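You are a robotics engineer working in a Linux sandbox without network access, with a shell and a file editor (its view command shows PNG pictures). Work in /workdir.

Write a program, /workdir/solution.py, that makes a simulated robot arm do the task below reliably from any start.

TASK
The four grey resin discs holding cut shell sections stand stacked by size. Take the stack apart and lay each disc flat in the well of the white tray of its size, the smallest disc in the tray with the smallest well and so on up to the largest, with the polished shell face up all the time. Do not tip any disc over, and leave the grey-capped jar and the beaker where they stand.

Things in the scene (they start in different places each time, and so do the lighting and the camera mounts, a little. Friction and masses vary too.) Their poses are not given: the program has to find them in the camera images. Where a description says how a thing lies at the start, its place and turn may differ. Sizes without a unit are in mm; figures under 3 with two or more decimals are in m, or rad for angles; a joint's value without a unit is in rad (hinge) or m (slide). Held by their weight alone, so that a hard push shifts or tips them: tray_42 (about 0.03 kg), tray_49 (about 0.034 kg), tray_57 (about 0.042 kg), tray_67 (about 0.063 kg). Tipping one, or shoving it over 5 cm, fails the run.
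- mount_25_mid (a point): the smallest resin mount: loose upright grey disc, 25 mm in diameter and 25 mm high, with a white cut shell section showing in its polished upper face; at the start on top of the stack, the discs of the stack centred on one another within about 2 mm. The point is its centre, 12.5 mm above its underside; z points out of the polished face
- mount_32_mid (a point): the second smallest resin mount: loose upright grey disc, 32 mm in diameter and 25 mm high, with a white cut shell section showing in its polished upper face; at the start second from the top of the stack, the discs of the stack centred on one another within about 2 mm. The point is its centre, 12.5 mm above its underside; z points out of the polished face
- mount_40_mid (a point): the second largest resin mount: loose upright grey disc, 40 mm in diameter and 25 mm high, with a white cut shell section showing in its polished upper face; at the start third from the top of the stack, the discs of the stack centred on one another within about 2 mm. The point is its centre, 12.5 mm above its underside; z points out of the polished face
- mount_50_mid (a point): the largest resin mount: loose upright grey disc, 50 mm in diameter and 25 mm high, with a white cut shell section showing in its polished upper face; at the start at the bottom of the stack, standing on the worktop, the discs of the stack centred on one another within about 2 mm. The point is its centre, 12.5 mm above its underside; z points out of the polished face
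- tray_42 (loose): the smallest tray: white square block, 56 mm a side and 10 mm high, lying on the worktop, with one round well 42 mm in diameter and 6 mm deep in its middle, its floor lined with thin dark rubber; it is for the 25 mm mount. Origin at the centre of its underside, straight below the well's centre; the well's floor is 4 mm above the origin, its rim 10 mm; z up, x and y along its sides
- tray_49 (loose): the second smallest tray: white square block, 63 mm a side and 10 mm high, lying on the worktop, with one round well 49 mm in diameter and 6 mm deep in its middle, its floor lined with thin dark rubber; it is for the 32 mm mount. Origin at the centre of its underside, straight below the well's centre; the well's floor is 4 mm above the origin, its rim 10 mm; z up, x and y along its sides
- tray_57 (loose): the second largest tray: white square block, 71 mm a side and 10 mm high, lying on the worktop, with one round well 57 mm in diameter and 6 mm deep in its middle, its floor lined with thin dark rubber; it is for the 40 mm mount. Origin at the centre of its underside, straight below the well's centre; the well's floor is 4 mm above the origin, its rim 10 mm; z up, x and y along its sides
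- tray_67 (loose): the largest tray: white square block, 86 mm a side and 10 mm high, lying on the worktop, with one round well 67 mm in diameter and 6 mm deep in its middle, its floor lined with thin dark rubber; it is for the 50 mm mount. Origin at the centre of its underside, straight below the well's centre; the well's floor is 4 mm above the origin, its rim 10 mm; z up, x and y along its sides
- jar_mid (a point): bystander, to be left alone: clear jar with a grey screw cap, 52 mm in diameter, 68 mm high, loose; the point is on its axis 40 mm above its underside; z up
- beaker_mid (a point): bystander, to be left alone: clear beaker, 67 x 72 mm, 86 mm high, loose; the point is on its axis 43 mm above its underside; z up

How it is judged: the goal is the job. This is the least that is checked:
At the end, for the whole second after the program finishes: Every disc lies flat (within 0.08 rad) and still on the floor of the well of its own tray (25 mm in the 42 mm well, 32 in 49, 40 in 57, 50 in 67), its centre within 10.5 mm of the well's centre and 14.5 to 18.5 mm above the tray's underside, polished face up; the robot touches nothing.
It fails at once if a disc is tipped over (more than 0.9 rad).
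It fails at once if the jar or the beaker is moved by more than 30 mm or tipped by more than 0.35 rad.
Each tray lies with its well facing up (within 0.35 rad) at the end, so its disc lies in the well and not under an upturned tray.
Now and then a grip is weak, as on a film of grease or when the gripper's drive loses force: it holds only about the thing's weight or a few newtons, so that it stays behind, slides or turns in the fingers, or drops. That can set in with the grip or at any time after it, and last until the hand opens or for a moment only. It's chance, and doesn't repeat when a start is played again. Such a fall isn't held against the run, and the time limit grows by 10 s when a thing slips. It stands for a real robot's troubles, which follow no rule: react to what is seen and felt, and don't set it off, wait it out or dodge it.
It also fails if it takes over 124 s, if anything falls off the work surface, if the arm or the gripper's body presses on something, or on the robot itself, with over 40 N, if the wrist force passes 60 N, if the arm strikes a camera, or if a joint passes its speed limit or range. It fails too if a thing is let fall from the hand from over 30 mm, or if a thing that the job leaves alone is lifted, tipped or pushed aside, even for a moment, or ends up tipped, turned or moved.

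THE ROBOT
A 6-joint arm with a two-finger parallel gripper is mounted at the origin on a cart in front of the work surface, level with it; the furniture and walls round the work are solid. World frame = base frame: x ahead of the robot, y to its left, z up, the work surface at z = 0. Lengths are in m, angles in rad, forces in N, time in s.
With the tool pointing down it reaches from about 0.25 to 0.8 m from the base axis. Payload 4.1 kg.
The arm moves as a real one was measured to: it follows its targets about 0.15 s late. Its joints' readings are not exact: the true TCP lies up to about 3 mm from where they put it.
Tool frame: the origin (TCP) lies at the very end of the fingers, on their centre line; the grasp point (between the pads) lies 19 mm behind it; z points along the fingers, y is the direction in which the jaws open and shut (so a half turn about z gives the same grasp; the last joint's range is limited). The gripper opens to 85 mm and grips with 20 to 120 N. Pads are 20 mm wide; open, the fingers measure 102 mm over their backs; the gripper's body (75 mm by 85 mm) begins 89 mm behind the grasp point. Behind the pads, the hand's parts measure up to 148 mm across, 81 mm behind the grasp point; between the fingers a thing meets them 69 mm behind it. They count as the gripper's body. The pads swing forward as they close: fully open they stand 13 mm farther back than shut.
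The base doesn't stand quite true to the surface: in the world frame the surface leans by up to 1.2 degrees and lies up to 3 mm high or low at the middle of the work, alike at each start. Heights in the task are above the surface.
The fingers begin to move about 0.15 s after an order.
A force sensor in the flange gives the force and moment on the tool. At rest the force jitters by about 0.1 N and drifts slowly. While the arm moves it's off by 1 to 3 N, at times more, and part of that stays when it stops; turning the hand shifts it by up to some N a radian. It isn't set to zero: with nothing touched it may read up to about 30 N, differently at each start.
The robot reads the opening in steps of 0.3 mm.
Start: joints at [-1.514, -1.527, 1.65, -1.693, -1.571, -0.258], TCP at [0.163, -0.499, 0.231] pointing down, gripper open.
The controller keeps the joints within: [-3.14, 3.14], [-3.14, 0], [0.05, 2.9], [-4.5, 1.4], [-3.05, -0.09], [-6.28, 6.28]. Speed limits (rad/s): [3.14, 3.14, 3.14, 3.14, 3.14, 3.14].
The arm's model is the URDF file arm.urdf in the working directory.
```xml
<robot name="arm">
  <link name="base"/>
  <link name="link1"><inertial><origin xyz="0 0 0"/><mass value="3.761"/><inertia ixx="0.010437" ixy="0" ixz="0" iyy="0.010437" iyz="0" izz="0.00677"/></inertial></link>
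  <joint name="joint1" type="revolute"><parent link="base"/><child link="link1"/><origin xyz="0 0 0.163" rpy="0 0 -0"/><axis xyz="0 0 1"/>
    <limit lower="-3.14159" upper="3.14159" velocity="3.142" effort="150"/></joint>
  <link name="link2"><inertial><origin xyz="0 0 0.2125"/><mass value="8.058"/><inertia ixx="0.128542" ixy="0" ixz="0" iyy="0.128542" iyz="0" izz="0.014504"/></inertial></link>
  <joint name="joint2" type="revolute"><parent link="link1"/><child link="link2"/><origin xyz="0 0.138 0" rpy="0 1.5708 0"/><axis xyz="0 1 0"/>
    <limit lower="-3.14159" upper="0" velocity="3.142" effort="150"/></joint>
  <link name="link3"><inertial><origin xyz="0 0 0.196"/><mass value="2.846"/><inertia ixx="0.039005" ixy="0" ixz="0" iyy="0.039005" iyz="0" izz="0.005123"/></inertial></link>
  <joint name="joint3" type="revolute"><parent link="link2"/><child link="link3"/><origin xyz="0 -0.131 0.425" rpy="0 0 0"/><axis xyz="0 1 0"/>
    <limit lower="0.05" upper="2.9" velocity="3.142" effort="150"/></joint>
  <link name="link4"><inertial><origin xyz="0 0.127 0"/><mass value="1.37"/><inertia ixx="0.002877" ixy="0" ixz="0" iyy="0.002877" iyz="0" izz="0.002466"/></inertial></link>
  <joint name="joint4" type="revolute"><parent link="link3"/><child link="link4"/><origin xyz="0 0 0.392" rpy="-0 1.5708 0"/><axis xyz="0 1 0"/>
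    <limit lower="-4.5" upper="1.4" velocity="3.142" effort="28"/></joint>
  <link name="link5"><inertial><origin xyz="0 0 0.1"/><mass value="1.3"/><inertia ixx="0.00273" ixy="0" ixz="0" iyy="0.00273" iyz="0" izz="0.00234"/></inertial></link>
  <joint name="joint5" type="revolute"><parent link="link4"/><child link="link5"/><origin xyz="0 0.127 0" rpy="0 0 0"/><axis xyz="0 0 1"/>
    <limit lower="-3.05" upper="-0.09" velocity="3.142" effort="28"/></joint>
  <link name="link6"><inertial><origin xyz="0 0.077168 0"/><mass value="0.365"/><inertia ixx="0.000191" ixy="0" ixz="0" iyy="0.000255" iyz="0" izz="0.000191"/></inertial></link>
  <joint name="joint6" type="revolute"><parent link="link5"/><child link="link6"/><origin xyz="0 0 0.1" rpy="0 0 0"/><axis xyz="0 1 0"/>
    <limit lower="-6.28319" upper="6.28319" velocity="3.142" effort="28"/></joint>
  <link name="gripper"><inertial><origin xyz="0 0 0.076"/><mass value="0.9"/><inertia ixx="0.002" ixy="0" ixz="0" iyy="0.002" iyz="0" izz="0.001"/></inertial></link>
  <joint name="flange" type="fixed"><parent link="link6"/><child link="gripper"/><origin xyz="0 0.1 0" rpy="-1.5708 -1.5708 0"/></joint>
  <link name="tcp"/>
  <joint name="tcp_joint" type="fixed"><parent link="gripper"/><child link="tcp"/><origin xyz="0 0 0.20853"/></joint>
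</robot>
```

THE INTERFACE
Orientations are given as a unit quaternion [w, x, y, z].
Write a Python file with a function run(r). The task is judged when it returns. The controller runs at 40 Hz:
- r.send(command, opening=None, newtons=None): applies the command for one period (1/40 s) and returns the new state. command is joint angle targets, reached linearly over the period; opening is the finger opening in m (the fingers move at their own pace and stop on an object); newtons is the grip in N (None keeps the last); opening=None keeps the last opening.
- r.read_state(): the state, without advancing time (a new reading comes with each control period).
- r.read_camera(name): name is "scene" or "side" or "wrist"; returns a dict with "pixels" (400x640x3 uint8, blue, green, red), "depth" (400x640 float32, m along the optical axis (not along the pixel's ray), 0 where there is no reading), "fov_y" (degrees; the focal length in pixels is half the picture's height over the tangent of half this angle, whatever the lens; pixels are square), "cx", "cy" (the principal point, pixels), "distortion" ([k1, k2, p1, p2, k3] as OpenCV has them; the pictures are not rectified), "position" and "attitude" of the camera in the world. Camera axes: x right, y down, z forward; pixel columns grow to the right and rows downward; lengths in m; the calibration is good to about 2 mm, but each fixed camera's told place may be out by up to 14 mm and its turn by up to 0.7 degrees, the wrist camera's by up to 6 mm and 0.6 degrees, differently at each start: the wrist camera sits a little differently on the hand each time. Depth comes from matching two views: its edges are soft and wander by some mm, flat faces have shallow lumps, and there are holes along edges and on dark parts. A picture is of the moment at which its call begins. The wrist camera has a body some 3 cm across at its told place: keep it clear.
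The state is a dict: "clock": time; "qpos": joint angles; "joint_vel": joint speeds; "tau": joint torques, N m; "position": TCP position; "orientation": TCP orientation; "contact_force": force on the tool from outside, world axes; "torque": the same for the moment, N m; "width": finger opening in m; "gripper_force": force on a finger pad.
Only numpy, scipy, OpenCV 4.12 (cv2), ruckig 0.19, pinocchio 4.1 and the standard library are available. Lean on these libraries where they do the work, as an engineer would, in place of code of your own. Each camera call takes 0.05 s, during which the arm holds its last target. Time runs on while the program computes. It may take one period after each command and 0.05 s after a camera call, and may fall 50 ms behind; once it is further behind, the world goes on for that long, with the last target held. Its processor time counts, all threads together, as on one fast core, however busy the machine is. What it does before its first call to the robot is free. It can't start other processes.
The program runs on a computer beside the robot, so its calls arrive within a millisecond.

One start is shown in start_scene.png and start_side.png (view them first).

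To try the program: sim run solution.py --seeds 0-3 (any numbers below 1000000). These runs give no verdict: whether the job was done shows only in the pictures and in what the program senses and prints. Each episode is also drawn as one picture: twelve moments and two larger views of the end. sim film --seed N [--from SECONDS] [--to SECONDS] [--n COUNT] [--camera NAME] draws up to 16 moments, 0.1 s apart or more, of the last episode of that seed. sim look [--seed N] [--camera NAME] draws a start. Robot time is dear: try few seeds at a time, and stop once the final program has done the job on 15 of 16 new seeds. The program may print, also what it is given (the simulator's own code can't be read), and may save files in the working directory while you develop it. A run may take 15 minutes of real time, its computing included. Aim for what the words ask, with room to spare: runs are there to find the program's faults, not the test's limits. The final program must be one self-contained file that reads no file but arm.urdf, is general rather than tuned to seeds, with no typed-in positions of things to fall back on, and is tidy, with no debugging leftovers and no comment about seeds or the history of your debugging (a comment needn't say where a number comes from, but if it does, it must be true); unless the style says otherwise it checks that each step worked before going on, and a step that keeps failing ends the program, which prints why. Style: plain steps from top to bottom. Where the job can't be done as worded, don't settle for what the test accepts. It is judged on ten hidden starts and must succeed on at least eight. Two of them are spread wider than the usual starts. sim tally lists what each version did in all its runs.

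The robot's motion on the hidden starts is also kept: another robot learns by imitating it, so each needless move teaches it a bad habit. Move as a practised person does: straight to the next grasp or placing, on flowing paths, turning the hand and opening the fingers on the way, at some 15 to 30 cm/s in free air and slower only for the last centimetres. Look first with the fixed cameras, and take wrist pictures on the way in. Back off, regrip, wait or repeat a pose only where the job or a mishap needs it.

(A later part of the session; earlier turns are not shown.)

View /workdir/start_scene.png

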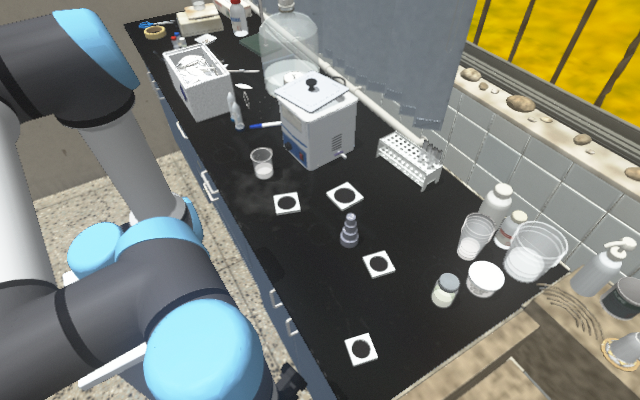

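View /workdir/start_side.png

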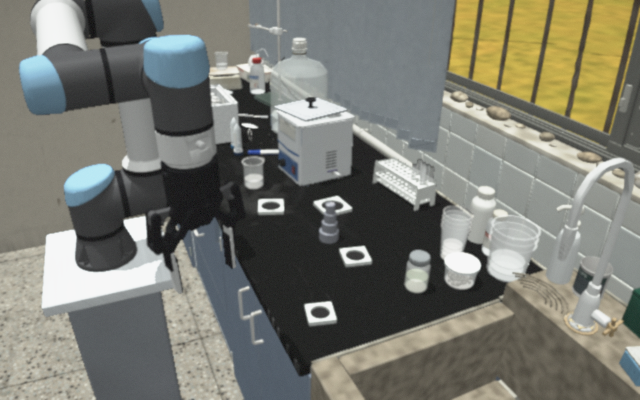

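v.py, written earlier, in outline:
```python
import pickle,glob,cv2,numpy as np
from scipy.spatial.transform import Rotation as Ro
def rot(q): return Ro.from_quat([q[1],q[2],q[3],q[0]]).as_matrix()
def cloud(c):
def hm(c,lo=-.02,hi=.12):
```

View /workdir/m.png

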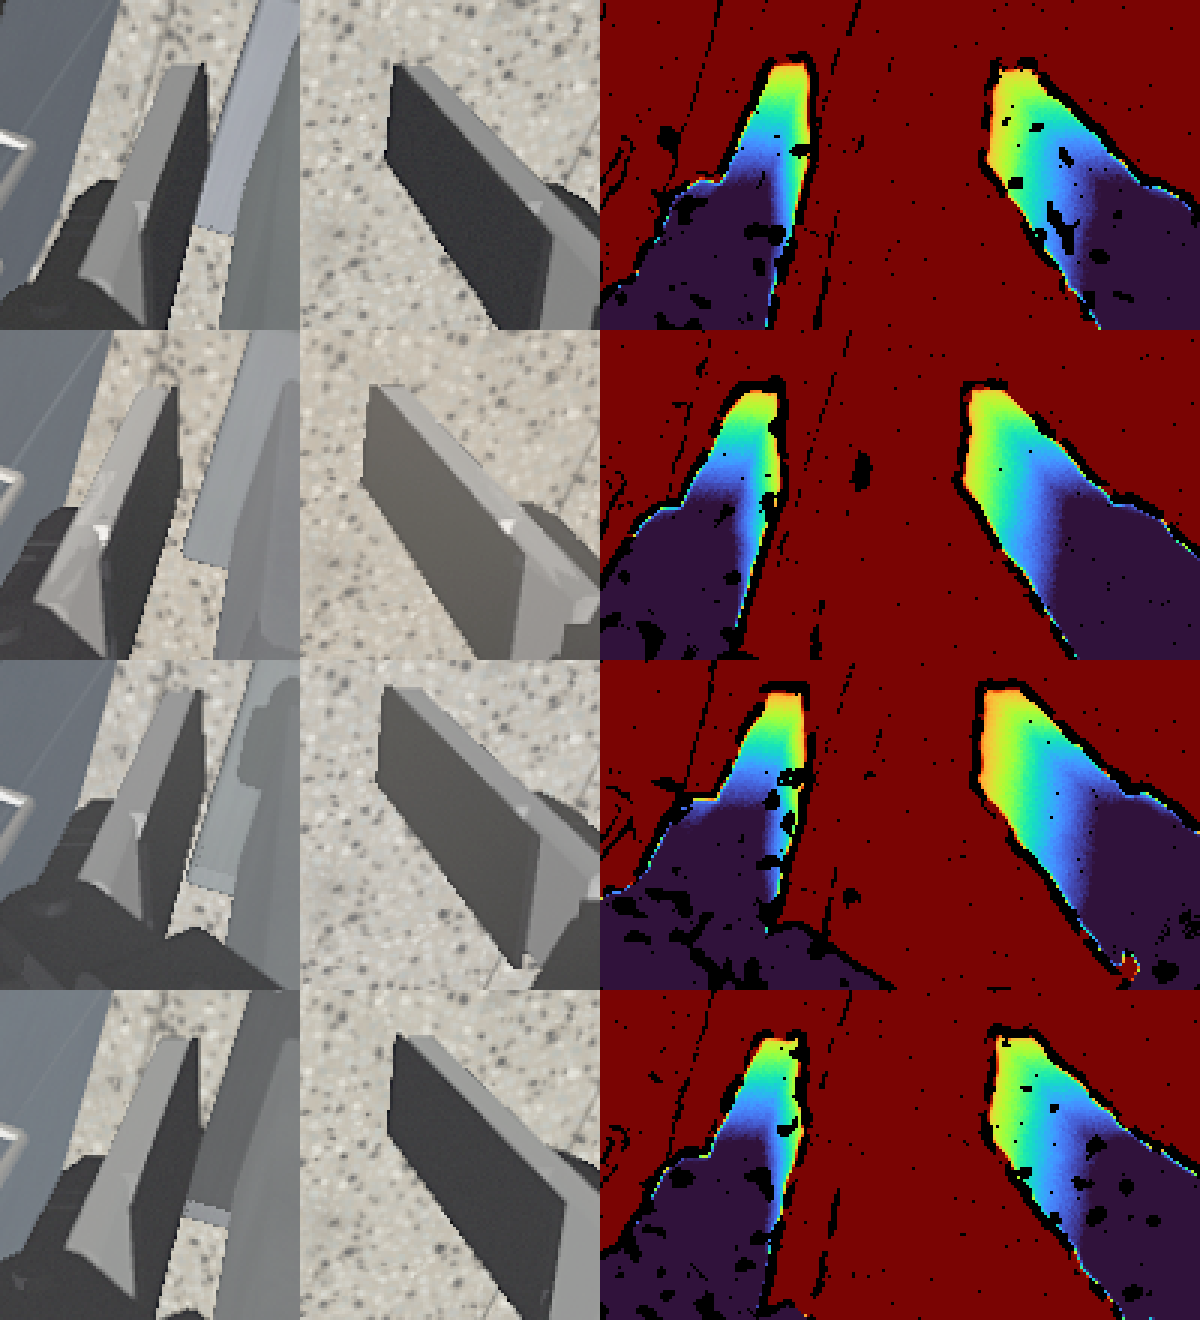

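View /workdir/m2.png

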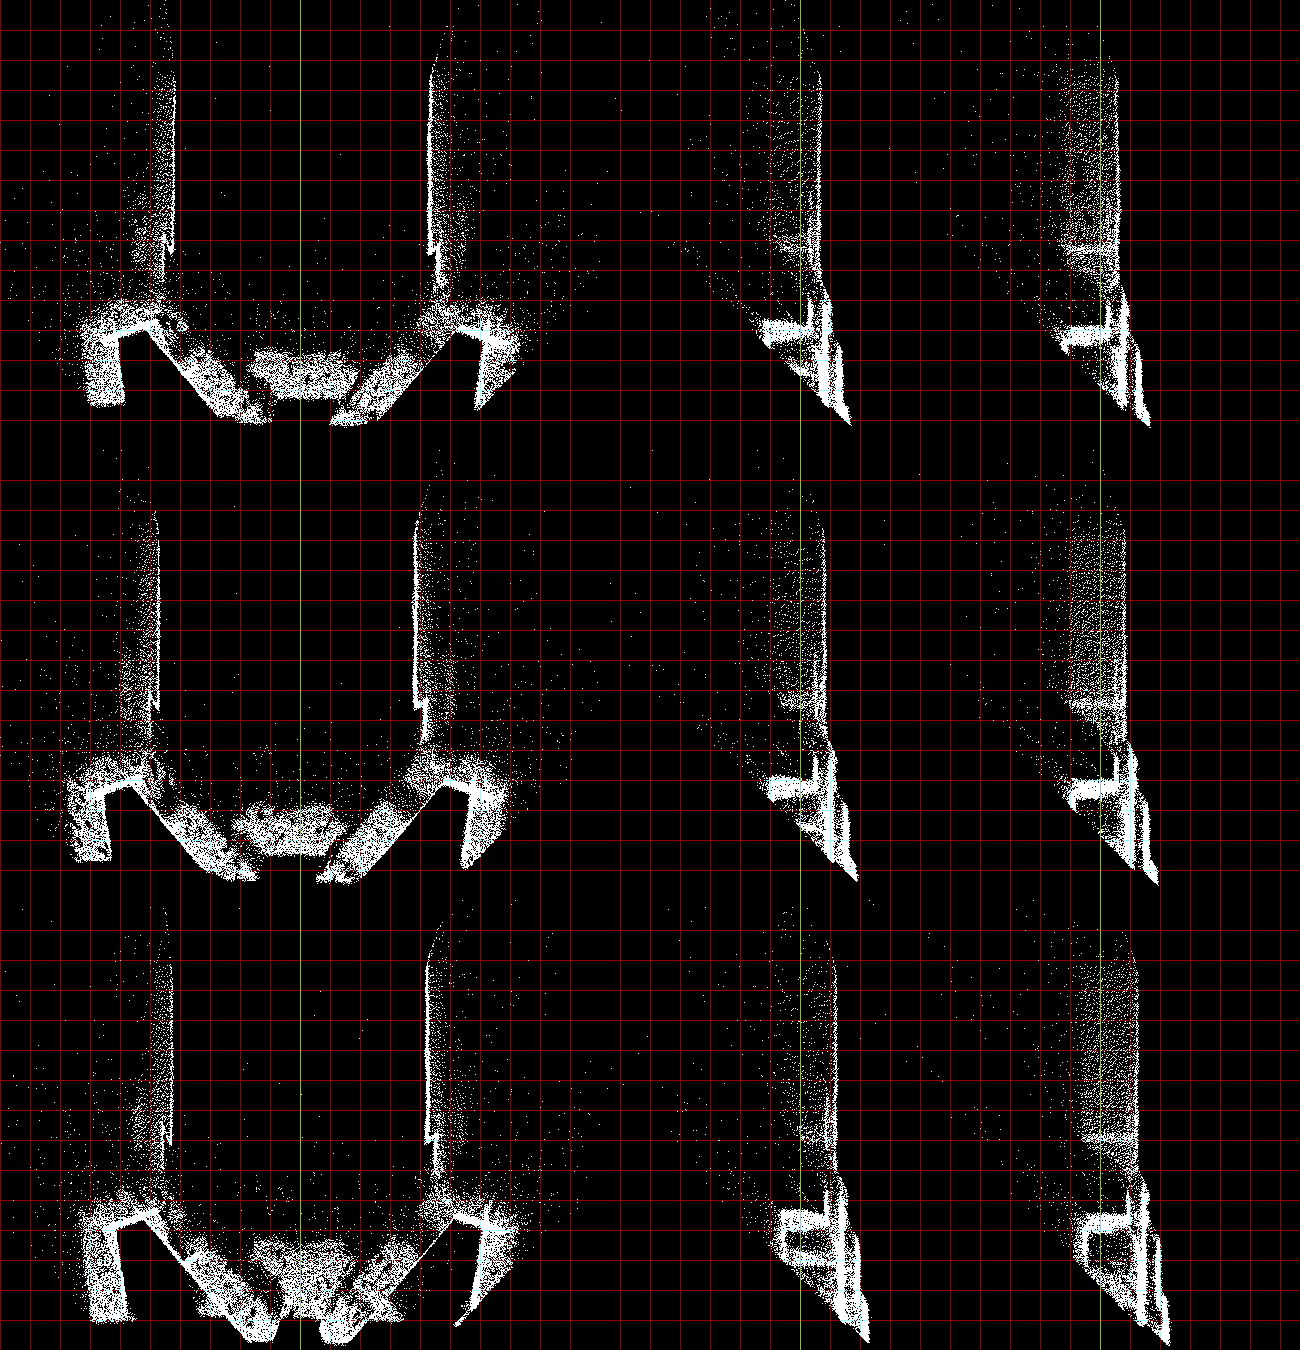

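```bash
cd /workdir; cat > v3.py <<'E'
from v import *
def mode(a,w=.8):
    a=np.sort(a);n=np.searchsorted(a,a+w)-np.arange(len(a));i=n.argmax();return a[i:i+n[i]].mean()
for f in sorted(glob.glob('data/g*')):
    d=pickle.load(open(f,'rb'));c=d['wrist'];s=d['state']
    A=((cloud(c)-s['position'])@rot(s['orientation']))*1000
    P=A[(c['depth']>0)&(c['depth']<.25)]
    out=[]
    for sg in(-1,1):
        Q=P[(P[:,1]*sg>30)&(P[:,1]*sg<60)&(abs(P[:,0])<20)]
        M=Q[(Q[:,2]>-55)&(Q[:,2]<-22)]
        y=mode(M[:,1]);x=mode(M[(M[:,1]-y)*sg>1.5,0])
        I=Q[(abs(Q[:,1]-y)<.8)&(Q[:,0]<x-2)&(Q[:,2]>-90)]
        S=Q[(abs(Q[:,0]-x)<.8)&((Q[:,1]-y)*sg>0)&((Q[:,1]-y)*sg<8)]
        K=P[(abs(P[:,0]-x+10)<6)&((P[:,1]-y)*sg>12)&((P[:,1]-y)*sg<20)&(P[:,2]<-88)&(P[:,2]>-115)]
        out.append([x,y,np.sort(I[:,2])[-10],np.sort(S[:,2])[-5],np.percentile(I[:,2],2),np.median(K[:,2]),np.percentile(I[:,0],2)-x])
    print(np.round(out,1).tolist())
E
python3 v3.py
```

```text
[[6.4, -42.1, -16.4, -15.3, -74.0, -100.6, -18.1], [5.7, 43.3, -15.4, -15.9, -74.3, -101.4, -18.4]]
[[8.0, -47.2, -16.4, -17.1, -76.3, -102.9, -17.9], [8.0, 38.6, -14.6, -17.0, -75.5, -102.6, -18.4]]
[[12.0, -42.8, -13.8, -12.5, -71.4, -97.7, -18.1], [12.3, 42.6, -9.2, -12.7, -70.5, -97.7, -18.4]]
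[[11.1, -42.8, -21.6, -19.4, -78.7, -105.3, -19.0], [10.9, 42.3, -18.1, -17.2, -77.3, -104.3, -18.1]]
[[15.2, -41.3, -18.1, -13.1, -72.8, -99.6, -17.3], [14.3, 43.9, -13.5, -13.1, -72.4, -99.6, -18.0]]
[[10.2, -41.5, -23.6, -19.8, -79.5, -106.5, -18.6], [10.2, 44.3, -18.7, -20.8, -78.7, -105.9, -18.1]]
```

```bash
cd /workdir; cat > v4.py <<'E'
from v import *
from v3 import mode
for f in sorted(glob.glob('data/g*')):
    d=pickle.load(open(f,'rb'));c=d['wrist'];s=d['state'];R=rot(s['orientation'])
    A=((cloud(c)-s['position'])@R)*1000
    P=A[(c['depth']>0)&(c['depth']<.25)]
    Q=P[(P[:,1]>30)&(P[:,1]<60)&(abs(P[:,0])<20)]
    M=Q[(Q[:,2]>-55)&(Q[:,2]<-22)]
    y=mode(M[:,1]);x=mode(M[(M[:,1]-y)>1.5,0])
    I=Q[(abs(Q[:,1]-y)<.8)&(Q[:,0]<x-2)&(Q[:,2]>-90)];back=np.percentile(I[:,2],2)
    c1=dict(c);c1['depth']=np.ones((400,640));o=(c['position']-s['position'])@R*1000
    D=((cloud(c1)-s['position'])@R)*1000-o
    H=o+D*((y-o[1])/D[...,1])[...,None]
    g=c['pixels'].mean(2);dark=g<np.median(g[(abs(H[...,0]-x+10)<5)&(abs(H[...,2]+35)<10)&(D[...,1]>0)])*.5+.5*150
    ok=(D[...,1]>0)
    a=ok&(abs(H[...,0]-x+10)<6); b=ok&(abs(H[...,2]+32)<10)
    tip=-30+30*dark[a&(H[...,2]>-30)&(H[...,2]<0)].astype(float)@(1/D[...,1][a&(H[...,2]>-30)&(H[...,2]<0)]**3)/np.sum(1/D[...,1][a&(H[...,2]>-30)&(H[...,2]<0)]**3)
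    k=b&(H[...,0]<x-10)&(H[...,0]>x-30)
    print(round(tip,1),round(tip-back,1),round(10+20*dark[k].mean(),1))
    for n in('scene','side'):
        P=cloud(d[n])[d[n]['depth']>0];P=P[(P[:,0]>.33)&(P[:,0]<.8)&(abs(P[:,1])<.45)&(abs(P[:,2])<.04)]
        X=np.c_[P[:,0]-.55,P[:,1],np.ones(len(P))];k=np.ones(len(P),bool)
        for t in(.01,.005,.003,.003):
            w=np.linalg.lstsq(X[k],P[k,2],rcond=None)[0];k=abs(X@w-P[:,2])<t
        print('   ',n,np.round(w,4),np.std((X@w-P[:,2])[k]).round(4),k.mean().round(2))
E
python3 v4.py | tail -18
```

```text
-12.9 61.4 19.8
    scene [ 0.0044 -0.0071  0.0011] 0.0015 0.78
    side [ 0.0124 -0.0066  0.0073] 0.0015 0.74
-12.6 62.9 20.3
    scene [ 0.0066 -0.0112 -0.0035] 0.0014 0.79
    side [ 0.0011 -0.016  -0.0078] 0.0015 0.69
-7.9 62.6 20.6
    scene [-0.0009 -0.0193  0.0046] 0.0015 0.8
    side [-0.0018 -0.0047 -0.0014] 0.0015 0.69
-15.7 61.6 19.9
    scene [ 0.0085 -0.0225 -0.0081] 0.0015 0.78
    side [ 0.0065 -0.0241 -0.0085] 0.0015 0.71
-10.4 62.0 20.0
    scene [ 0.0012 -0.0229 -0.0006] 0.0015 0.79
    side [ 0.0067 -0.011   0.0142] 0.0015 0.75
-16.8 61.9 20.3
    scene [ 0.0087 -0.0165  0.0085] 0.0015 0.8
    side [ 0.0118 -0.0131  0.01  ] 0.0015 0.71
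```

```bash
cd /workdir; cat > solution.py <<'E'
"""Unstack four resin discs and lay each in the well of its own tray.

The fixed cameras find the stack, the trays and the obstacles. The wrist camera, calibrated
against the finger pads, corrects each approach on the way in and checks each result.
Poses are [x, y, z, yaw] of the TCP with the tool pointing down; units are m, rad, s and N.
"""
import itertools
from dataclasses import dataclass

import cv2
import numpy as np
import pinocchio as pin
from ruckig import InputParameter, Ruckig, Trajectory
from scipy.optimize import least_squares
from scipy.spatial.transform import Rotation

DT = 1 / 40
LAG_STEPS = 6                   # periods by which the arm follows its targets

DISC_RADII = (0.0125, 0.016, 0.020, 0.025)
WELL_RADII = (0.021, 0.0245, 0.0285, 0.0335)
TRAY_SIDES = (0.056, 0.063, 0.071, 0.086)
DISC_HEIGHT = 0.025
WELL_FLOOR = 0.004
TRAY_HEIGHT = 0.010

PAD_HALF_WIDTH = 0.010
PAD_BACK = 0.075                # rear edge of the open pads, behind the TCP
GRIP_FORCE = 30.0
GRIP_DEPTH = 0.0155             # fingertips below the top face of a disc
FINGER_GAP = 0.010              # between each open pad and the disc

SPEED, ACCEL = 0.28, 0.9        # in free air
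TURN_SPEED, TURN_ACCEL = 1.4, 4.0
HOVER = 0.018                   # the last, slow part of a descent
HOVER_SPEED = 0.05
TOUCH_SPEED = 0.010
TOUCH_FORCE = 3.0
BLOCKED_FORCE = 12.0
SIDE_MARGIN = 0.012
TOP_MARGIN = 0.018
ATTEMPTS = 4


class Failure(Exception):
    """The job cannot go on."""


class Mishap(Exception):
    """A step went wrong and can be tried again."""


def rotation(quaternion):
    return Rotation.from_quat(np.roll(quaternion, -1)).as_matrix()


def distance(points, centre):
    """Horizontal distance."""
    return np.hypot(points[..., 0] - centre[0], points[..., 1] - centre[1])


# ---------------------------------------------------------------- seeing

class View:
    """One picture as grey values and world points (NaN where there is no depth)."""

    rays = {}

    def __init__(self, name, shot, offset=0.0):
        self.grey = cv2.cvtColor(shot["pixels"], cv2.COLOR_BGR2GRAY)
        height, width = self.grey.shape
        focal = height / 2 / np.tan(np.radians(shot["fov_y"]) / 2)
        self.matrix = np.array([[focal, 0, shot["cx"]], [0, focal, shot["cy"]], [0, 0, 1]])
        self.distortion = np.asarray(shot["distortion"], float)
        self.position = np.asarray(shot["position"]) + offset
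        self.rotation = rotation(shot["attitude"])
        if name not in self.rays:
            x, y = cv2.initInverseRectificationMap(self.matrix, self.distortion, None, np.eye(3),
                                                   (width, height), cv2.CV_32FC1)
            self.rays[name] = np.dstack([x, y, np.ones_like(x)])
        self.depth = np.where(shot["depth"] > 0, shot["depth"], np.float32(np.nan))
        self.points = cv2.transform(self.rays[name] * self.depth[..., None],
                                    np.c_[self.rotation, self.position])

    def project(self, points):
        """Pixel coordinates of world points, in the shape that cv2.remap takes."""
        local = (points.reshape(-1, 3) - self.position) @ self.rotation
        pixels = cv2.projectPoints(local, np.zeros(3), np.zeros(3), self.matrix, self.distortion)[0]
        return pixels.reshape(*points.shape[:-1], 2).astype(np.float32)

    def window(self, centre, radius):
        """Slices of the picture that hold a ball around a world point."""
        corners = centre + radius * np.array(list(itertools.product((-1, 1), repeat=3)))
        pixels = np.clip(self.project(corners), 0, np.array(self.grey.shape[::-1]) - 1).astype(int)
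        (left, top), (right, bottom) = pixels.min(0), pixels.max(0)
        return slice(top, bottom + 1), slice(left, right + 1)

    def smooth_points(self):
        """The points, without those smeared between an edge and its background."""
        slope = np.hypot(*np.gradient(self.depth)) / self.depth * self.matrix[0, 0]
        return self.points[slope < 6]


def level(plane, points):
    """Height of the plane z = a x + b y + c under the points."""
    return plane[0] * points[..., 0] + plane[1] * points[..., 1] + plane[2]


def fit_plane(points, plane, bands):
    """Refine a plane on the points inside ever narrower bands around it."""
    for band in bands:
        inside = points[abs(points[:, 2] - level(plane, points)) < band].astype(float)
        if len(inside) < 30:
            return None
        plane = np.linalg.lstsq(np.c_[inside[:, :2], np.ones(len(inside))], inside[:, 2], rcond=None)[0]
    return plane


def densest(values, width):
    """Middle of the interval of the given width that holds the most values."""
    values = np.sort(values)
    counts = np.searchsorted(values, values + width) - np.arange(len(values))
    first = counts.argmax()
    return float(values[first:first + counts[first]].mean())


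def in_reach(points):
    """True over the work area, which lies ahead of the parked arm."""
    return (points[..., 0] > 0.27) & (distance(points, (0, 0)) < 0.95) & (abs(points[..., 1]) < 0.7)


def find_worktop(view, centre=None):
    """The worktop's plane in this view: all of it, or the part around a centre."""
    points = view.points[::4, ::4].reshape(-1, 3)
    keep = in_reach(points) & (abs(points[:, 2]) < 0.04)
    if centre is not None:
        keep &= distance(points, centre) < 0.15
    if keep.sum() < 100:
        return None
    return fit_plane(points[keep], (0, 0, densest(points[keep, 2], 0.008)), (0.008, 0.004, 0.003, 0.002))


def find_camera_offset(view, state):
    """What to add to the wrist camera's told place, in the tool frame, to put the pads where they are."""
    points = (view.points[view.depth < 0.25] - state["position"]) @ rotation(state["orientation"])
    seen = []
    for side in (-1, 1):
        finger = points[(abs(points[:, 1] * side - state["width"] / 2) < 0.017) & (abs(points[:, 0]) < 0.02)]
        pad = finger[abs(finger[:, 2] + 0.04) < 0.016]
        if len(pad) < 100:
            raise Failure("the wrist camera does not see the finger pads")
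        y = densest(pad[:, 1], 0.0008)
        x = densest(pad[(pad[:, 1] - y) * side > 0.0015, 0], 0.0008)
        face = finger[(abs(finger[:, 1] - y) < 0.0008) & (finger[:, 0] < x - 0.002) & (finger[:, 2] > -0.09)]
        seen.append([x, y, np.percentile(face[:, 2], 2)])
    return np.array([PAD_HALF_WIDTH, 0, -PAD_BACK]) - np.mean(seen, axis=0)


def fit_well(view, plane, guess, radius=None):
    """Centre and radius of a dark well in a white rim near the guess, or None.

    Spokes from the guess find the edge of the dark floor. That edge is the rim on the side
    towards the camera and the foot of the wall on the far side.
    """
    angles = np.linspace(0, 2 * np.pi, 60, endpoint=False)
    spokes = np.c_[np.cos(angles), np.sin(angles), np.zeros(len(angles))]
    radii = np.arange(0.004, 0.054, 0.0005)
    rim = np.array([guess[0], guess[1], level(plane, guess) + TRAY_HEIGHT])
    pixels = view.project(rim + spokes[:, None] * radii[:, None])
    grey = cv2.remap(view.grey, pixels, None, cv2.INTER_LINEAR).astype(float)
    z = cv2.remap(np.ascontiguousarray(view.points[..., 2]), pixels, None, cv2.INTER_NEAREST, borderValue=1.0)
    hidden = z > rim[2] + 0.007
    low = grey[z < rim[2] + 0.007]
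    if len(low) < 300:
        return None
    dark, white = np.percentile(low, (20, 93))
    if white < 1.8 * dark + 15:
        return None
    threshold = dark + 0.35 * (white - dark)
    edges = []
    for spoke, values, covered in zip(spokes, grey, hidden):
        for i in np.flatnonzero((values[:-1] < threshold) & (values[1:] >= threshold)):
            if i >= 6 and values[i - 6:i].max() < threshold and not covered[i - 6:i + 5].any():
                edges.append(rim + spoke * np.interp(threshold, values[i:i + 2], radii[i:i + 2]))
                break
    if len(edges) < 15:
        return None
    edges = np.array(edges)
    feet = edges + (edges - view.position) * (TRAY_HEIGHT - WELL_FLOOR) / (view.position[2] - rim[2])

    def misfit(circle):
        reach = np.maximum(distance(edges, circle), distance(feet, circle))
        return 1000 * (reach - (radius or circle[2] / 1000))

    start = [*guess[:2]] if radius else [*guess[:2], 1000 * np.median(distance(edges, guess))]
    fit = least_squares(misfit, start, loss="cauchy", x_scale="jac", max_nfev=25)
    support = np.sum(abs(fit.fun) < 1.5)
    if support < (15 if radius else 28):
        return None
    return np.array([*fit.x[:2], level(plane, fit.x)]), radius or fit.x[2] / 1000


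def find_wells(view, plane):
    """Centres and radii of the wells of all trays in this view."""
    height = view.points[..., 2] - level(plane, view.points)
    flat = in_reach(view.points) & (height > -0.005) & (height < 0.016)
    worktop = np.median(view.grey[flat])
    white = (flat & (view.grey > 1.5 * worktop + 30)).astype(np.uint8)
    wells = []
    for outline in cv2.findContours(white, cv2.RETR_EXTERNAL, cv2.CHAIN_APPROX_NONE)[0]:
        if len(outline) < 25:
            continue
        points = view.points[outline[:, 0, 1], outline[:, 0, 0]]
        centre, size = cv2.minEnclosingCircle(np.ascontiguousarray(points[:, :2]) * 1000)
        well = fit_well(view, plane, np.array(centre) / 1000) if 22 < size < 80 else None
        if well and WELL_RADII[0] - 0.004 < well[1] < WELL_RADII[-1] + 0.004:
            if all(distance(well[0], other) > 0.04 for other, _ in wells):
                wells.append(well)
    return wells


def match_trays(wells):
    """The wells' centres in order of size, or None if no four of them have the right sizes."""
    def misfit(four):
        return np.abs([radius for _, radius in four] - np.array(WELL_RADII))

    choices = list(itertools.combinations(sorted(wells, key=lambda well: well[1]), 4))
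    best = min(choices, key=lambda four: misfit(four).sum(), default=None)
    return [centre for centre, _ in best] if best and misfit(best).max() < 0.003 else None


def height_cells(view, plane, size=0.008):
    """Rows of x, y and height over the worktop: the highest point in each occupied cell."""
    points = view.smooth_points()
    points = points[in_reach(points)]
    points[:, 2] -= level(plane, points)
    points = points[(points[:, 2] > 0.016) & (points[:, 2] < 0.5)]
    points = points[np.argsort(-points[:, 2])]
    cells = np.floor(points[:, :2] / size).astype(int) @ (1000, 1)
    return points[np.unique(cells, return_index=True)[1]].astype(float)


def find_stack(view, plane, cells):
    """Foot of the stack's axis: where the depth best fits a stepped tower with free air around it."""
    points = view.smooth_points()
    points = points[in_reach(points)]
    points[:, 2] -= level(plane, points)
    points = points[points[:, 2] > 0.016]
    total = len(DISC_RADII) * DISC_HEIGHT

    def misfit(centre, near):
        outline = np.interp(near[:, 2], total - DISC_HEIGHT * np.arange(3.5, 0, -1), DISC_RADII[::-1])
        off = distance(near, centre) - outline
        return 1000 * np.where(near[:, 2] > total - 0.008, np.maximum(off, 0), off)

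    towers = []
    for peak in cells[abs(cells[:, 2] - total) < 0.015]:
        if cells[distance(cells, peak) < 0.03, 2].max() <= peak[2]:
            near = points[distance(points, peak) < 0.035]
            if len(near) > 40 and near[:, 2].min() < total / 2:
                fit = least_squares(misfit, peak[:2], args=(near,), loss="soft_l1", x_scale=0.001)
                towers.append((np.mean(abs(fit.fun)), *fit.x))
    if not towers or min(towers)[0] > 3.5:
        return None
    centre = np.array(min(towers)[1:])
    return np.array([*centre, level(plane, centre)])


def find_disc(view, guess, radius, reach, rise):
    """Centre and tilt of a disc's top face within reach sideways and rise upwards of the guess, or None."""
    points = view.points[view.window(guess, radius + reach)]
    near = (distance(points, guess) < radius + reach) & (abs(points[..., 2] - guess[2]) < rise)
    if near.sum() < 100:
        return None
    plane = fit_plane(points[near], (0, 0, densest(points[near][:, 2], 0.002)), (0.003, 0.002, 0.001, 0.001))
    if plane is None:
        return None
    face = (near & (abs(points[..., 2] - level(plane, points)) < 0.0015)).astype(np.uint8)
    count, labels, stats, _ = cv2.connectedComponentsWithStats(
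        cv2.morphologyEx(face, cv2.MORPH_OPEN, np.ones((3, 3), np.uint8)))
    if count < 2:
        return None
    face = points[labels == 1 + stats[1:, cv2.CC_STAT_AREA].argmax()]
    shape = cv2.moments(cv2.convexHull(np.ascontiguousarray(face[:, :2]) * 1000))
    seen = np.sqrt(shape["m00"] / np.pi) / 1000
    print("      disc r %.1f/%.1f" % (seen * 1000, radius * 1000), np.round(plane[:2], 3))
    if not radius - 0.003 < seen < radius + 0.002:
        return None
    centre = np.array([shape["m10"], shape["m01"]]) / shape["m00"] / 1000
    return np.array([*centre, level(plane, centre)]), np.arctan(np.hypot(*plane[:2]))


@dataclass
class Scene:
    plane: np.ndarray           # the worktop
    clutter: np.ndarray         # rows of x, y, z: the tops of things to leave alone
    trays: list                 # centres of the trays' undersides
    discs: list                 # centres of the discs' top faces
    anchored: bool = False

    def anchor(self, shift):
        """Take the fixed camera's mounting error out of everything it saw."""
        self.plane = self.plane + (0, 0, shift[2] - self.plane[:2] @ shift[:2])
        self.clutter = self.clutter + shift
        self.trays = [tray + shift for tray in self.trays]
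        self.discs = [disc + shift for disc in self.discs]
        self.anchored = True

    def obstacles(self, held=None):
        """Upright cylinders as rows of x, y, top and radius."""
        rows = [[*tray + (0, 0, TRAY_HEIGHT), side * 0.71] for tray, side in zip(self.trays, TRAY_SIDES)]
        rows += [[*disc, DISC_RADII[i]] for i, disc in enumerate(self.discs) if i != held]
        return np.vstack([np.c_[self.clutter, np.zeros(len(self.clutter))], rows])


def survey(r):
    """Find the stack, the trays and the obstacles with the fixed cameras."""
    wells, first = [], None
    for name in ("scene", "side"):
        view = View(name, r.read_camera(name))
        plane = find_worktop(view)
        if plane is None:
            continue
        cells = height_cells(view, plane)
        foot = find_stack(view, plane, cells)
        if foot is None:
            continue
        if first is None:
            clutter = cells[distance(cells, foot) > DISC_RADII[-1] + 0.012]
            clutter[:, 2] += level(plane, clutter)
            first = plane, clutter, foot
        for centre, radius in find_wells(view, plane):
            centre = centre - foot + first[2]
            if all(distance(centre, other) > 0.045 for other, _ in wells):
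                wells.append((centre, radius))
        trays = match_trays(wells)
        print("wells", [(np.round(c, 3).tolist(), round(q * 1000, 1)) for c, q in wells], np.round(foot, 3))
        if trays:
            plane, clutter, foot = first
            return Scene(plane, clutter, trays, [foot + (0, 0, DISC_HEIGHT * n) for n in (4, 3, 2, 1)])
    raise Failure("the fixed cameras do not show " + ("all four trays" if first else "the stack"))


# ---------------------------------------------------------------- planning

def hand_boxes(opening, load):
    """Rows of centre x, half x, half y and underside height, in the tool frame."""
    boxes = [(0, 0.011, opening / 2 + 0.012, 0.0),      # pads
             (0, 0.020, opening / 2 + 0.034, 0.065),    # fingers
             (0, 0.022, 0.074, 0.085),                  # knuckles
             (0, 0.040, 0.060, 0.105),                  # body
             (0.045, 0.050, 0.045, 0.168),              # camera
             (0, 0.060, 0.060, 0.230)]                  # wrist
    if load:
        boxes.append((0, load, load, GRIP_DEPTH - DISC_HEIGHT))
    return boxes


def gaps(poses, obstacles, boxes):
    """For each box: its sideways gap to each obstacle at each pose, and the TCP height that clears the top."""
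    dx, dy = (obstacles[:, axis] - poses[:, axis, None] for axis in (0, 1))
    cos, sin = np.cos(poses[:, 3, None]), np.sin(poses[:, 3, None])
    x, y = dx * cos + dy * sin, abs(dx * sin - dy * cos)
    for centre, half_x, half_y, underside in boxes:
        gap = np.hypot(np.maximum(abs(x - centre) - half_x, 0), np.maximum(y - half_y, 0))
        yield gap - obstacles[:, 3], obstacles[:, 2] - underside


def choose_yaw(place, yaw, obstacles, boxes):
    """The yaw nearest to the given one that leaves the hand room at this place."""
    obstacles = obstacles[(distance(obstacles, place) < 0.16) & (distance(obstacles, place) > 0.02)
                          & (obstacles[:, 2] > place[2])]
    if not len(obstacles):
        return yaw
    turns = np.radians(np.arange(-180, 180, 5))
    poses = np.c_[np.tile(place, (len(turns), 1)), yaw + turns]
    room = np.min([np.maximum(gap, place[2] - clear).min(1) for gap, clear in gaps(poses, obstacles, boxes)], 0)
    cost = abs(turns) + 100 * np.maximum(0.025 - room, 0) + 400 * np.maximum(0.010 - room, 0)
    best = np.argmin(cost + 100 * (abs(yaw + turns + np.pi / 2) > 4))
    print("      yaw turn %.2f room %.3f" % (turns[best], room[best]))
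    if room[best] < 0.002:
        raise Failure(f"no room for the hand at {np.round(place, 3)}")
    return yaw + turns[best]


def stroke(length, speed, accel, start_speed=0.0, end_speed=0.0):
    """A jerk-limited move from 0 to length, sampled once a period."""
    task, curve = InputParameter(1), Trajectory(1)
    task.current_velocity, task.target_velocity = [start_speed], [end_speed]
    task.target_position = [max(length, 1e-6)]
    task.max_velocity, task.max_acceleration, task.max_jerk = [speed], [accel], [7 * accel]
    Ruckig(1).calculate(task, curve)
    times = np.linspace(0, curve.duration, int(np.ceil(curve.duration / DT)) + 1)
    return np.array([curve.at_time(t)[0][0] for t in times])


def descent(drop, end_speed):
    """A move down that slows for the last centimetres."""
    if drop < HOVER + 0.008:
        return stroke(drop, HOVER_SPEED, ACCEL / 2, end_speed=end_speed)
    fast = stroke(drop - HOVER, 0.7 * SPEED, ACCEL, end_speed=HOVER_SPEED)
    slow = stroke(HOVER, HOVER_SPEED, ACCEL / 2, HOVER_SPEED, end_speed)
    return np.r_[fast, fast[-1] + slow[1:]]


def plan(start, goal, obstacles, boxes, end_speed=0.0):
    """Poses of one flowing move: a rise, a straight crossing and a descent, overlapped as far as is safe."""
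    length, turn = distance(goal, start), abs(goal[3] - start[3])
    span = max(length, turn * SPEED / TURN_SPEED, 1e-4)
    share = stroke(span, SPEED, ACCEL) / span
    cross = start + share[:, None] * (goal - start)

    middle = (start + goal) / 2
    obstacles = obstacles[distance(obstacles, middle) < length / 2 + 0.13]
    floor = np.full(len(cross), -np.inf)
    if len(obstacles):
        for gap, clear in gaps(cross, obstacles, boxes):
            floor = np.maximum(floor, np.where(gap < SIDE_MARGIN, clear + TOP_MARGIN, -np.inf).max(1))
    floor = np.maximum(floor, np.where((1 - share) * span < 0.04, goal[2] + HOVER + 0.014, -np.inf))
    floor = np.maximum(floor, np.where(share * span < 0.04, min(start[2] + 0.012, floor.max()), -np.inf))
    floor[share * span < 0.0005] = floor[(1 - share) * span < 0.0005] = -np.inf
    cruise = max(floor.max(), start[2], goal[2])

    rise = start[2] + stroke(cruise - start[2], 0.7 * SPEED, ACCEL)
    fall = descent(cruise - goal[2], end_speed)
    steps = np.arange(len(cross))
    cross_at = max(0, np.max(np.searchsorted(rise, floor - 1e-6) - steps))
    allowed = np.searchsorted(fall, cruise - floor + 1e-6)
    fall_at = cross_at + np.max((steps - allowed + 1)[np.isfinite(floor)], initial=0)
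    fall_at = max(fall_at, len(rise) - 4, cross_at + len(cross) - len(fall))

    steps = np.arange(1, fall_at + len(fall))
    path = cross.take(steps - cross_at, axis=0, mode="clip")
    path[:, 2] = rise.take(steps, mode="clip") - fall.take(steps - fall_at, mode="clip")
    return path


def steer(path, goal, steps):
    """The path bent smoothly, over its first steps, to end at a corrected goal."""
    share = np.minimum(np.arange(1, len(path) + 1) / min(steps, len(path)), 1)
    return path + (share ** 2 * (3 - 2 * share))[:, None] * np.r_[goal[:3] - path[-1, :3], 0]


def when_within(path, reach):
    """The step at which the lagging arm comes within reach of the path's end."""
    near = np.linalg.norm(path[:, :3] - path[-1, :3], axis=1) < reach
    return min(near.argmax() + LAG_STEPS, max(len(path) - 8, 0))


def tips_behind(opening):
    """How far the fingertips stand behind the TCP at this opening."""
    link, offset = 0.0572, 0.0049
    return link - np.sqrt(link ** 2 - (opening / 2 - offset) ** 2)


# ---------------------------------------------------------------- moving

class Arm:
    def __init__(self, r):
        self.r = r
        self.model = pin.buildModelFromUrdf("arm.urdf")
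        self.data = self.model.createData()
        self.tcp = self.model.getFrameId("tcp")
        self.state = r.read_state()
        self.q = np.array(self.state["qpos"])
        axes = rotation(self.state["orientation"])
        self.pose = np.r_[self.state["position"], np.arctan2(axes[1, 0], axes[0, 0])]
        self.opening = None
        self.camera_offset = find_camera_offset(View("wrist", r.read_camera("wrist")), self.state)

    def step(self, pose):
        """Command one pose for one period."""
        target = pin.SE3(pin.rpy.rpyToMatrix(np.pi, 0, pose[3]), np.array(pose[:3]))
        q = self.q
        for _ in range(3):
            jacobian = pin.computeFrameJacobian(self.model, self.data, q, self.tcp)
            here = pin.updateFramePlacement(self.model, self.data, self.tcp)
            q = q + np.linalg.solve(jacobian, pin.log(here.actInv(target)).vector)
        if abs(q - self.q).max() > 2.8 * DT:
            raise Failure(f"the arm cannot follow the path at {np.round(pose, 3)}")
        self.q, self.pose = q, np.array(pose)
        self.state = self.r.send(q, self.opening, GRIP_FORCE)

    def follow(self, path):
        for pose in path:
            self.step(pose)

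    def look(self):
        self.state = self.r.read_state()
        offset = rotation(self.state["orientation"]) @ self.camera_offset
        return View("wrist", self.r.read_camera("wrist"), offset)

    def set_fingers(self, opening):
        """Stand still until the fingers have stopped at the opening or on a disc."""
        self.opening = opening
        widths = []
        while len(widths) < 60:
            self.step(self.pose)
            widths.append(self.state["width"])
            if len(widths) > LAG_STEPS + 3 and np.ptp(widths[-3:]) < 0.0004:
                break
        return widths[-1]


def pick(arm, scene, i):
    radius = DISC_RADII[i]
    arm.opening = 2 * (radius + FINGER_GAP)
    reach_down = np.array([0, 0, GRIP_DEPTH + tips_behind(2 * radius)])
    boxes, obstacles = hand_boxes(arm.opening, 0), scene.obstacles()
    place = scene.discs[i] - reach_down
    path = plan(arm.pose, np.r_[place, choose_yaw(place, arm.pose[3], obstacles, boxes)], obstacles, boxes)
    for reach in ([0.06] if scene.anchored else [0.11, 0.06]):
        n = when_within(path, reach)
        arm.follow(path[:n])
        view = arm.look()
        if scene.anchored:
            disc = find_disc(view, scene.discs[i], radius, 0.012, 0.010)
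        else:
            plane = find_worktop(view, scene.discs[i])
            guess = np.r_[scene.discs[i][:2], level(plane, scene.discs[i]) + 4 * DISC_HEIGHT]
            disc = find_disc(view, guess, radius, 0.035, 0.010)
        print("   pick", i, None if disc is None else np.round(1000 * (disc[0] - scene.discs[i]), 1))
        if disc is not None:
            if not scene.anchored:
                scene.anchor(disc[0] - scene.discs[i])
            shift = disc[0] - scene.discs[i]
            for k in range(i, 4):
                scene.discs[k] = scene.discs[k] + shift
        path = steer(path[n:], scene.discs[i] - reach_down, 12)
    arm.follow(path)
    arm.follow([arm.pose] * 2)
    width = arm.set_fingers(0.0)
    print("   width", width, arm.state["gripper_force"])


def place(arm, scene, i):
    radius = DISC_RADII[i]
    grip = scene.discs[i] - arm.pose[:3]
    boxes, obstacles = hand_boxes(2 * radius, radius), scene.obstacles(i)
    seat = np.array([0, 0, WELL_FLOOR + DISC_HEIGHT])
    spot = scene.trays[i] + seat - grip + (0, 0, 0.002)
    yaw = choose_yaw(spot, arm.pose[3], obstacles, hand_boxes(2 * radius + 0.03, 0))
    path = plan(arm.pose, np.r_[spot, yaw], obstacles, boxes, TOUCH_SPEED)
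    n = when_within(path, 0.055)
    arm.follow(path[:n])
    view = arm.look()
    tcp = arm.state["position"]
    held = find_disc(view, tcp + grip, radius, 0.006, 0.008)
    plane = find_worktop(view, scene.trays[i])
    well = fit_well(view, plane, scene.trays[i], WELL_RADII[i])
    print("   held", held and np.round(1000 * (held[0] - tcp - grip), 1), "well", well and np.round(1000 * (well[0] - scene.trays[i]), 1))
    if held:
        grip = held[0] - tcp
    if well:
        scene.trays[i] = well[0]
    path = steer(path[n + 0:], scene.trays[i] + seat - grip + (0, 0, 0.002), 12)
    forces = []
    for pose in path:
        arm.step(pose)
        forces.append(arm.state["contact_force"][2])
    base = np.mean(forces[-3:])
    for _ in range(int(0.007 / TOUCH_SPEED / DT)):
        arm.step(arm.pose - (0, 0, TOUCH_SPEED * DT, 0))
        if arm.state["contact_force"][2] - base > TOUCH_FORCE:
            break
    print("   touch at", 1000 * (arm.state["position"] + grip - seat - scene.trays[i]).round(4), arm.state["contact_force"][2] - base)
    arm.step(np.r_[arm.pose[:2], arm.state["position"][2], arm.pose[3]])
    arm.set_fingers(2 * (DISC_RADII[min(i + 1, 3)] + FINGER_GAP))
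    view = arm.look()
    disc = find_disc(view, scene.trays[i] + seat, radius, 0.012, 0.01)
    well = fit_well(view, find_worktop(view, scene.trays[i]), scene.trays[i], WELL_RADII[i])
    print("   laid", disc and np.round(1000 * (disc[0] - scene.trays[i]), 1), "well", well and np.round(1000 * (well[0] - scene.trays[i]), 1))
    scene.discs[i] = scene.trays[i] + seat


def run(r):
    cv2.setNumThreads(1)
    arm = Arm(r)
    scene = survey(r)
    print("offset", arm.camera_offset.round(4), r.read_state()["clock"])
    for i in range(4):
        pick(arm, scene, i)
        place(arm, scene, i)
    arm.follow(arm.pose + np.outer(stroke(0.06, SPEED, ACCEL), (0, 0, 1, 0)))
    arm.follow([arm.pose] * LAG_STEPS)
E
cat > rec.py <<'E'

_run = run
class _Rec:
    def __init__(s, r): s.r=r; s.log=[]; s.shots=[]
    def send(s,q,o=None,n=None):
        st=s.r.send(q,o,n); s.log.append((np.array(q),o,st)); return st
    def read_state(s): return s.r.read_state()
    def read_camera(s,n):
        st=s.r.read_state(); c=s.r.read_camera(n); s.shots.append((n,st,c)); return c
def run(r):
    import pickle
    x=_Rec(r); tag='%05d'%int(abs(r.read_state()['contact_force'][0])*1e6%1e5)
    print('rec',tag)
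    try: _run(x)
    finally: pickle.dump((x.log,x.shots),open(f'data/r{tag}.pkl','wb'))
E
cat > off.py <<'E'
import pickle,glob,time,numpy as np,solution as S
class R:
    def __init__(s,d):s.d=d
    def read_camera(s,n):return s.d[n]
    def read_state(s):return s.d['state']
for f in sorted(glob.glob('data/g*')):
    d=pickle.load(open(f,'rb'));t=time.process_time();S.cv2.setNumThreads(1)
    a=S.Arm(R(d));print(a.camera_offset.round(4));t1=time.process_time()
    sc=S.survey(R(d));t2=time.process_time()
    v=S.View('side',d['side']);p=S.find_worktop(v);print(' side',[(c.round(3).tolist(),round(q*1000,1)) for c,q in S.find_wells(v,p)],S.find_stack(v,p,S.height_cells(v,p)))
    b=S.hand_boxes(.045,0);t3=time.process_time();g=np.r_[sc.discs[0]-(0,0,.016),S.choose_yaw(sc.discs[0],a.pose[3],sc.obstacles(),b)]
    p=S.plan(a.pose,g,sc.obstacles(),b);print(len(p),len(sc.clutter),round(t1-t,3),round(t2-t1,3),round(time.process_time()-t3,3))
E
OMP_NUM_THREADS=1 python3 off.py
```

```text
[ 0.0039 -0.0006 -0.0009]
wells [([0.482, -0.388, 0.003], np.float64(20.0)), ([0.474, -0.072, 0.001], np.float64(27.3)), ([0.45, 0.078, 0.0], np.float64(23.3)), ([0.634, 0.086, 0.001], np.float64(32.0))] [ 0.582 -0.278  0.003]
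 side [([0.498, -0.386, 0.009], np.float64(18.5)), ([0.488, -0.071, 0.007], np.float64(25.0)), ([0.649, 0.087, 0.008], np.float64(28.5))] [ 0.59657043 -0.2758997   0.00974673]
110 1726 0.542 0.663 0.004
[0.0019 0.0043 0.0009]
wells [([0.505, -0.248, -0.001], np.float64(32.5)), ([0.622, -0.243, -0.0], np.float64(19.6)), ([0.686, -0.114, -0.001], np.float64(27.4)), ([0.553, -0.024, -0.003], np.float64(22.6))] [ 0.513  0.143 -0.005]
 side [([0.502, -0.257, -0.004], np.float64(30.6)), ([0.619, -0.253, -0.004], np.float64(17.8)), ([0.684, -0.125, -0.006], np.float64(24.9)), ([0.551, -0.034, -0.007], np.float64(20.6))] [ 0.63825146 -0.33844827 -0.00231382]
      yaw turn 1.22 room 0.027
147 1593 0.264 0.221 0.015
[-0.0021  0.0001 -0.0041]
wells [([0.439, -0.212, 0.009], np.float64(19.7)), ([0.565, -0.308, 0.01], np.float64(32.6)), ([0.428, -0.042, 0.006], np.float64(27.3)), ([0.569, 0.058, 0.004], np.float64(23.0))] [ 0.575 -0.051  0.006]
 side [([0.57, -0.312, 0.0], np.float64(31.4)), ([0.444, -0.216, 0.0], np.float64(18.2)), ([0.432, -0.047, -0.001], np.float64(25.5)), ([0.574, 0.052, -0.002], np.float64(21.3))] [ 0.58243065 -0.05099914 -0.00115043]
130 1789 0.061 0.267 0.005
[-0.001   0.0003  0.003 ]
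wells [([0.57, -0.184, -0.004], np.float64(19.5)), ([0.674, -0.145, -0.004], np.float64(22.9)), ([0.588, -0.001, -0.007], np.float64(27.3)), ([0.483, 0.17, -0.011], np.float64(32.1))] [ 0.373 -0.25  -0.004]
 side [([0.595, -0.008, -0.007], np.float64(24.6)), ([0.492, 0.162, -0.012], np.float64(28.9))] [ 0.37756574 -0.25188207 -0.00303463]
89 1668 0.037 0.208 0.001
[-0.0048 -0.0013 -0.0024]
wells [([0.429, -0.202, 0.004], np.float64(23.1)), ([0.677, -0.206, 0.004], np.float64(27.2)), ([0.553, 0.017, -0.0], np.float64(19.3)), ([0.437, 0.128, -0.003], np.float64(32.0))] [ 0.537 -0.135  0.003]
 side [([0.42, -0.202, 0.015], np.float64(21.6)), ([0.668, -0.208, 0.017], np.float64(25.6)), ([0.544, 0.015, 0.014], np.float64(17.6))] [ 0.52836682 -0.13485845  0.01558669]
117 1722 0.216 0.198 0.003
[-0.0002 -0.0014  0.0041]
wells [([0.425, -0.3, 0.012], np.float64(23.4)), ([0.436, -0.06, 0.009], np.float64(32.3)), ([0.433, 0.097, 0.006], np.float64(27.1)), ([0.637, -0.006, 0.01], np.float64(19.4))] [ 0.672 -0.137  0.012]
 side [([0.428, -0.299, 0.012], np.float64(21.9)), ([0.441, -0.061, 0.01], np.float64(29.8))] [ 0.67696303 -0.13711352  0.01338554]
132 1658 0.013 0.135 0.006
```

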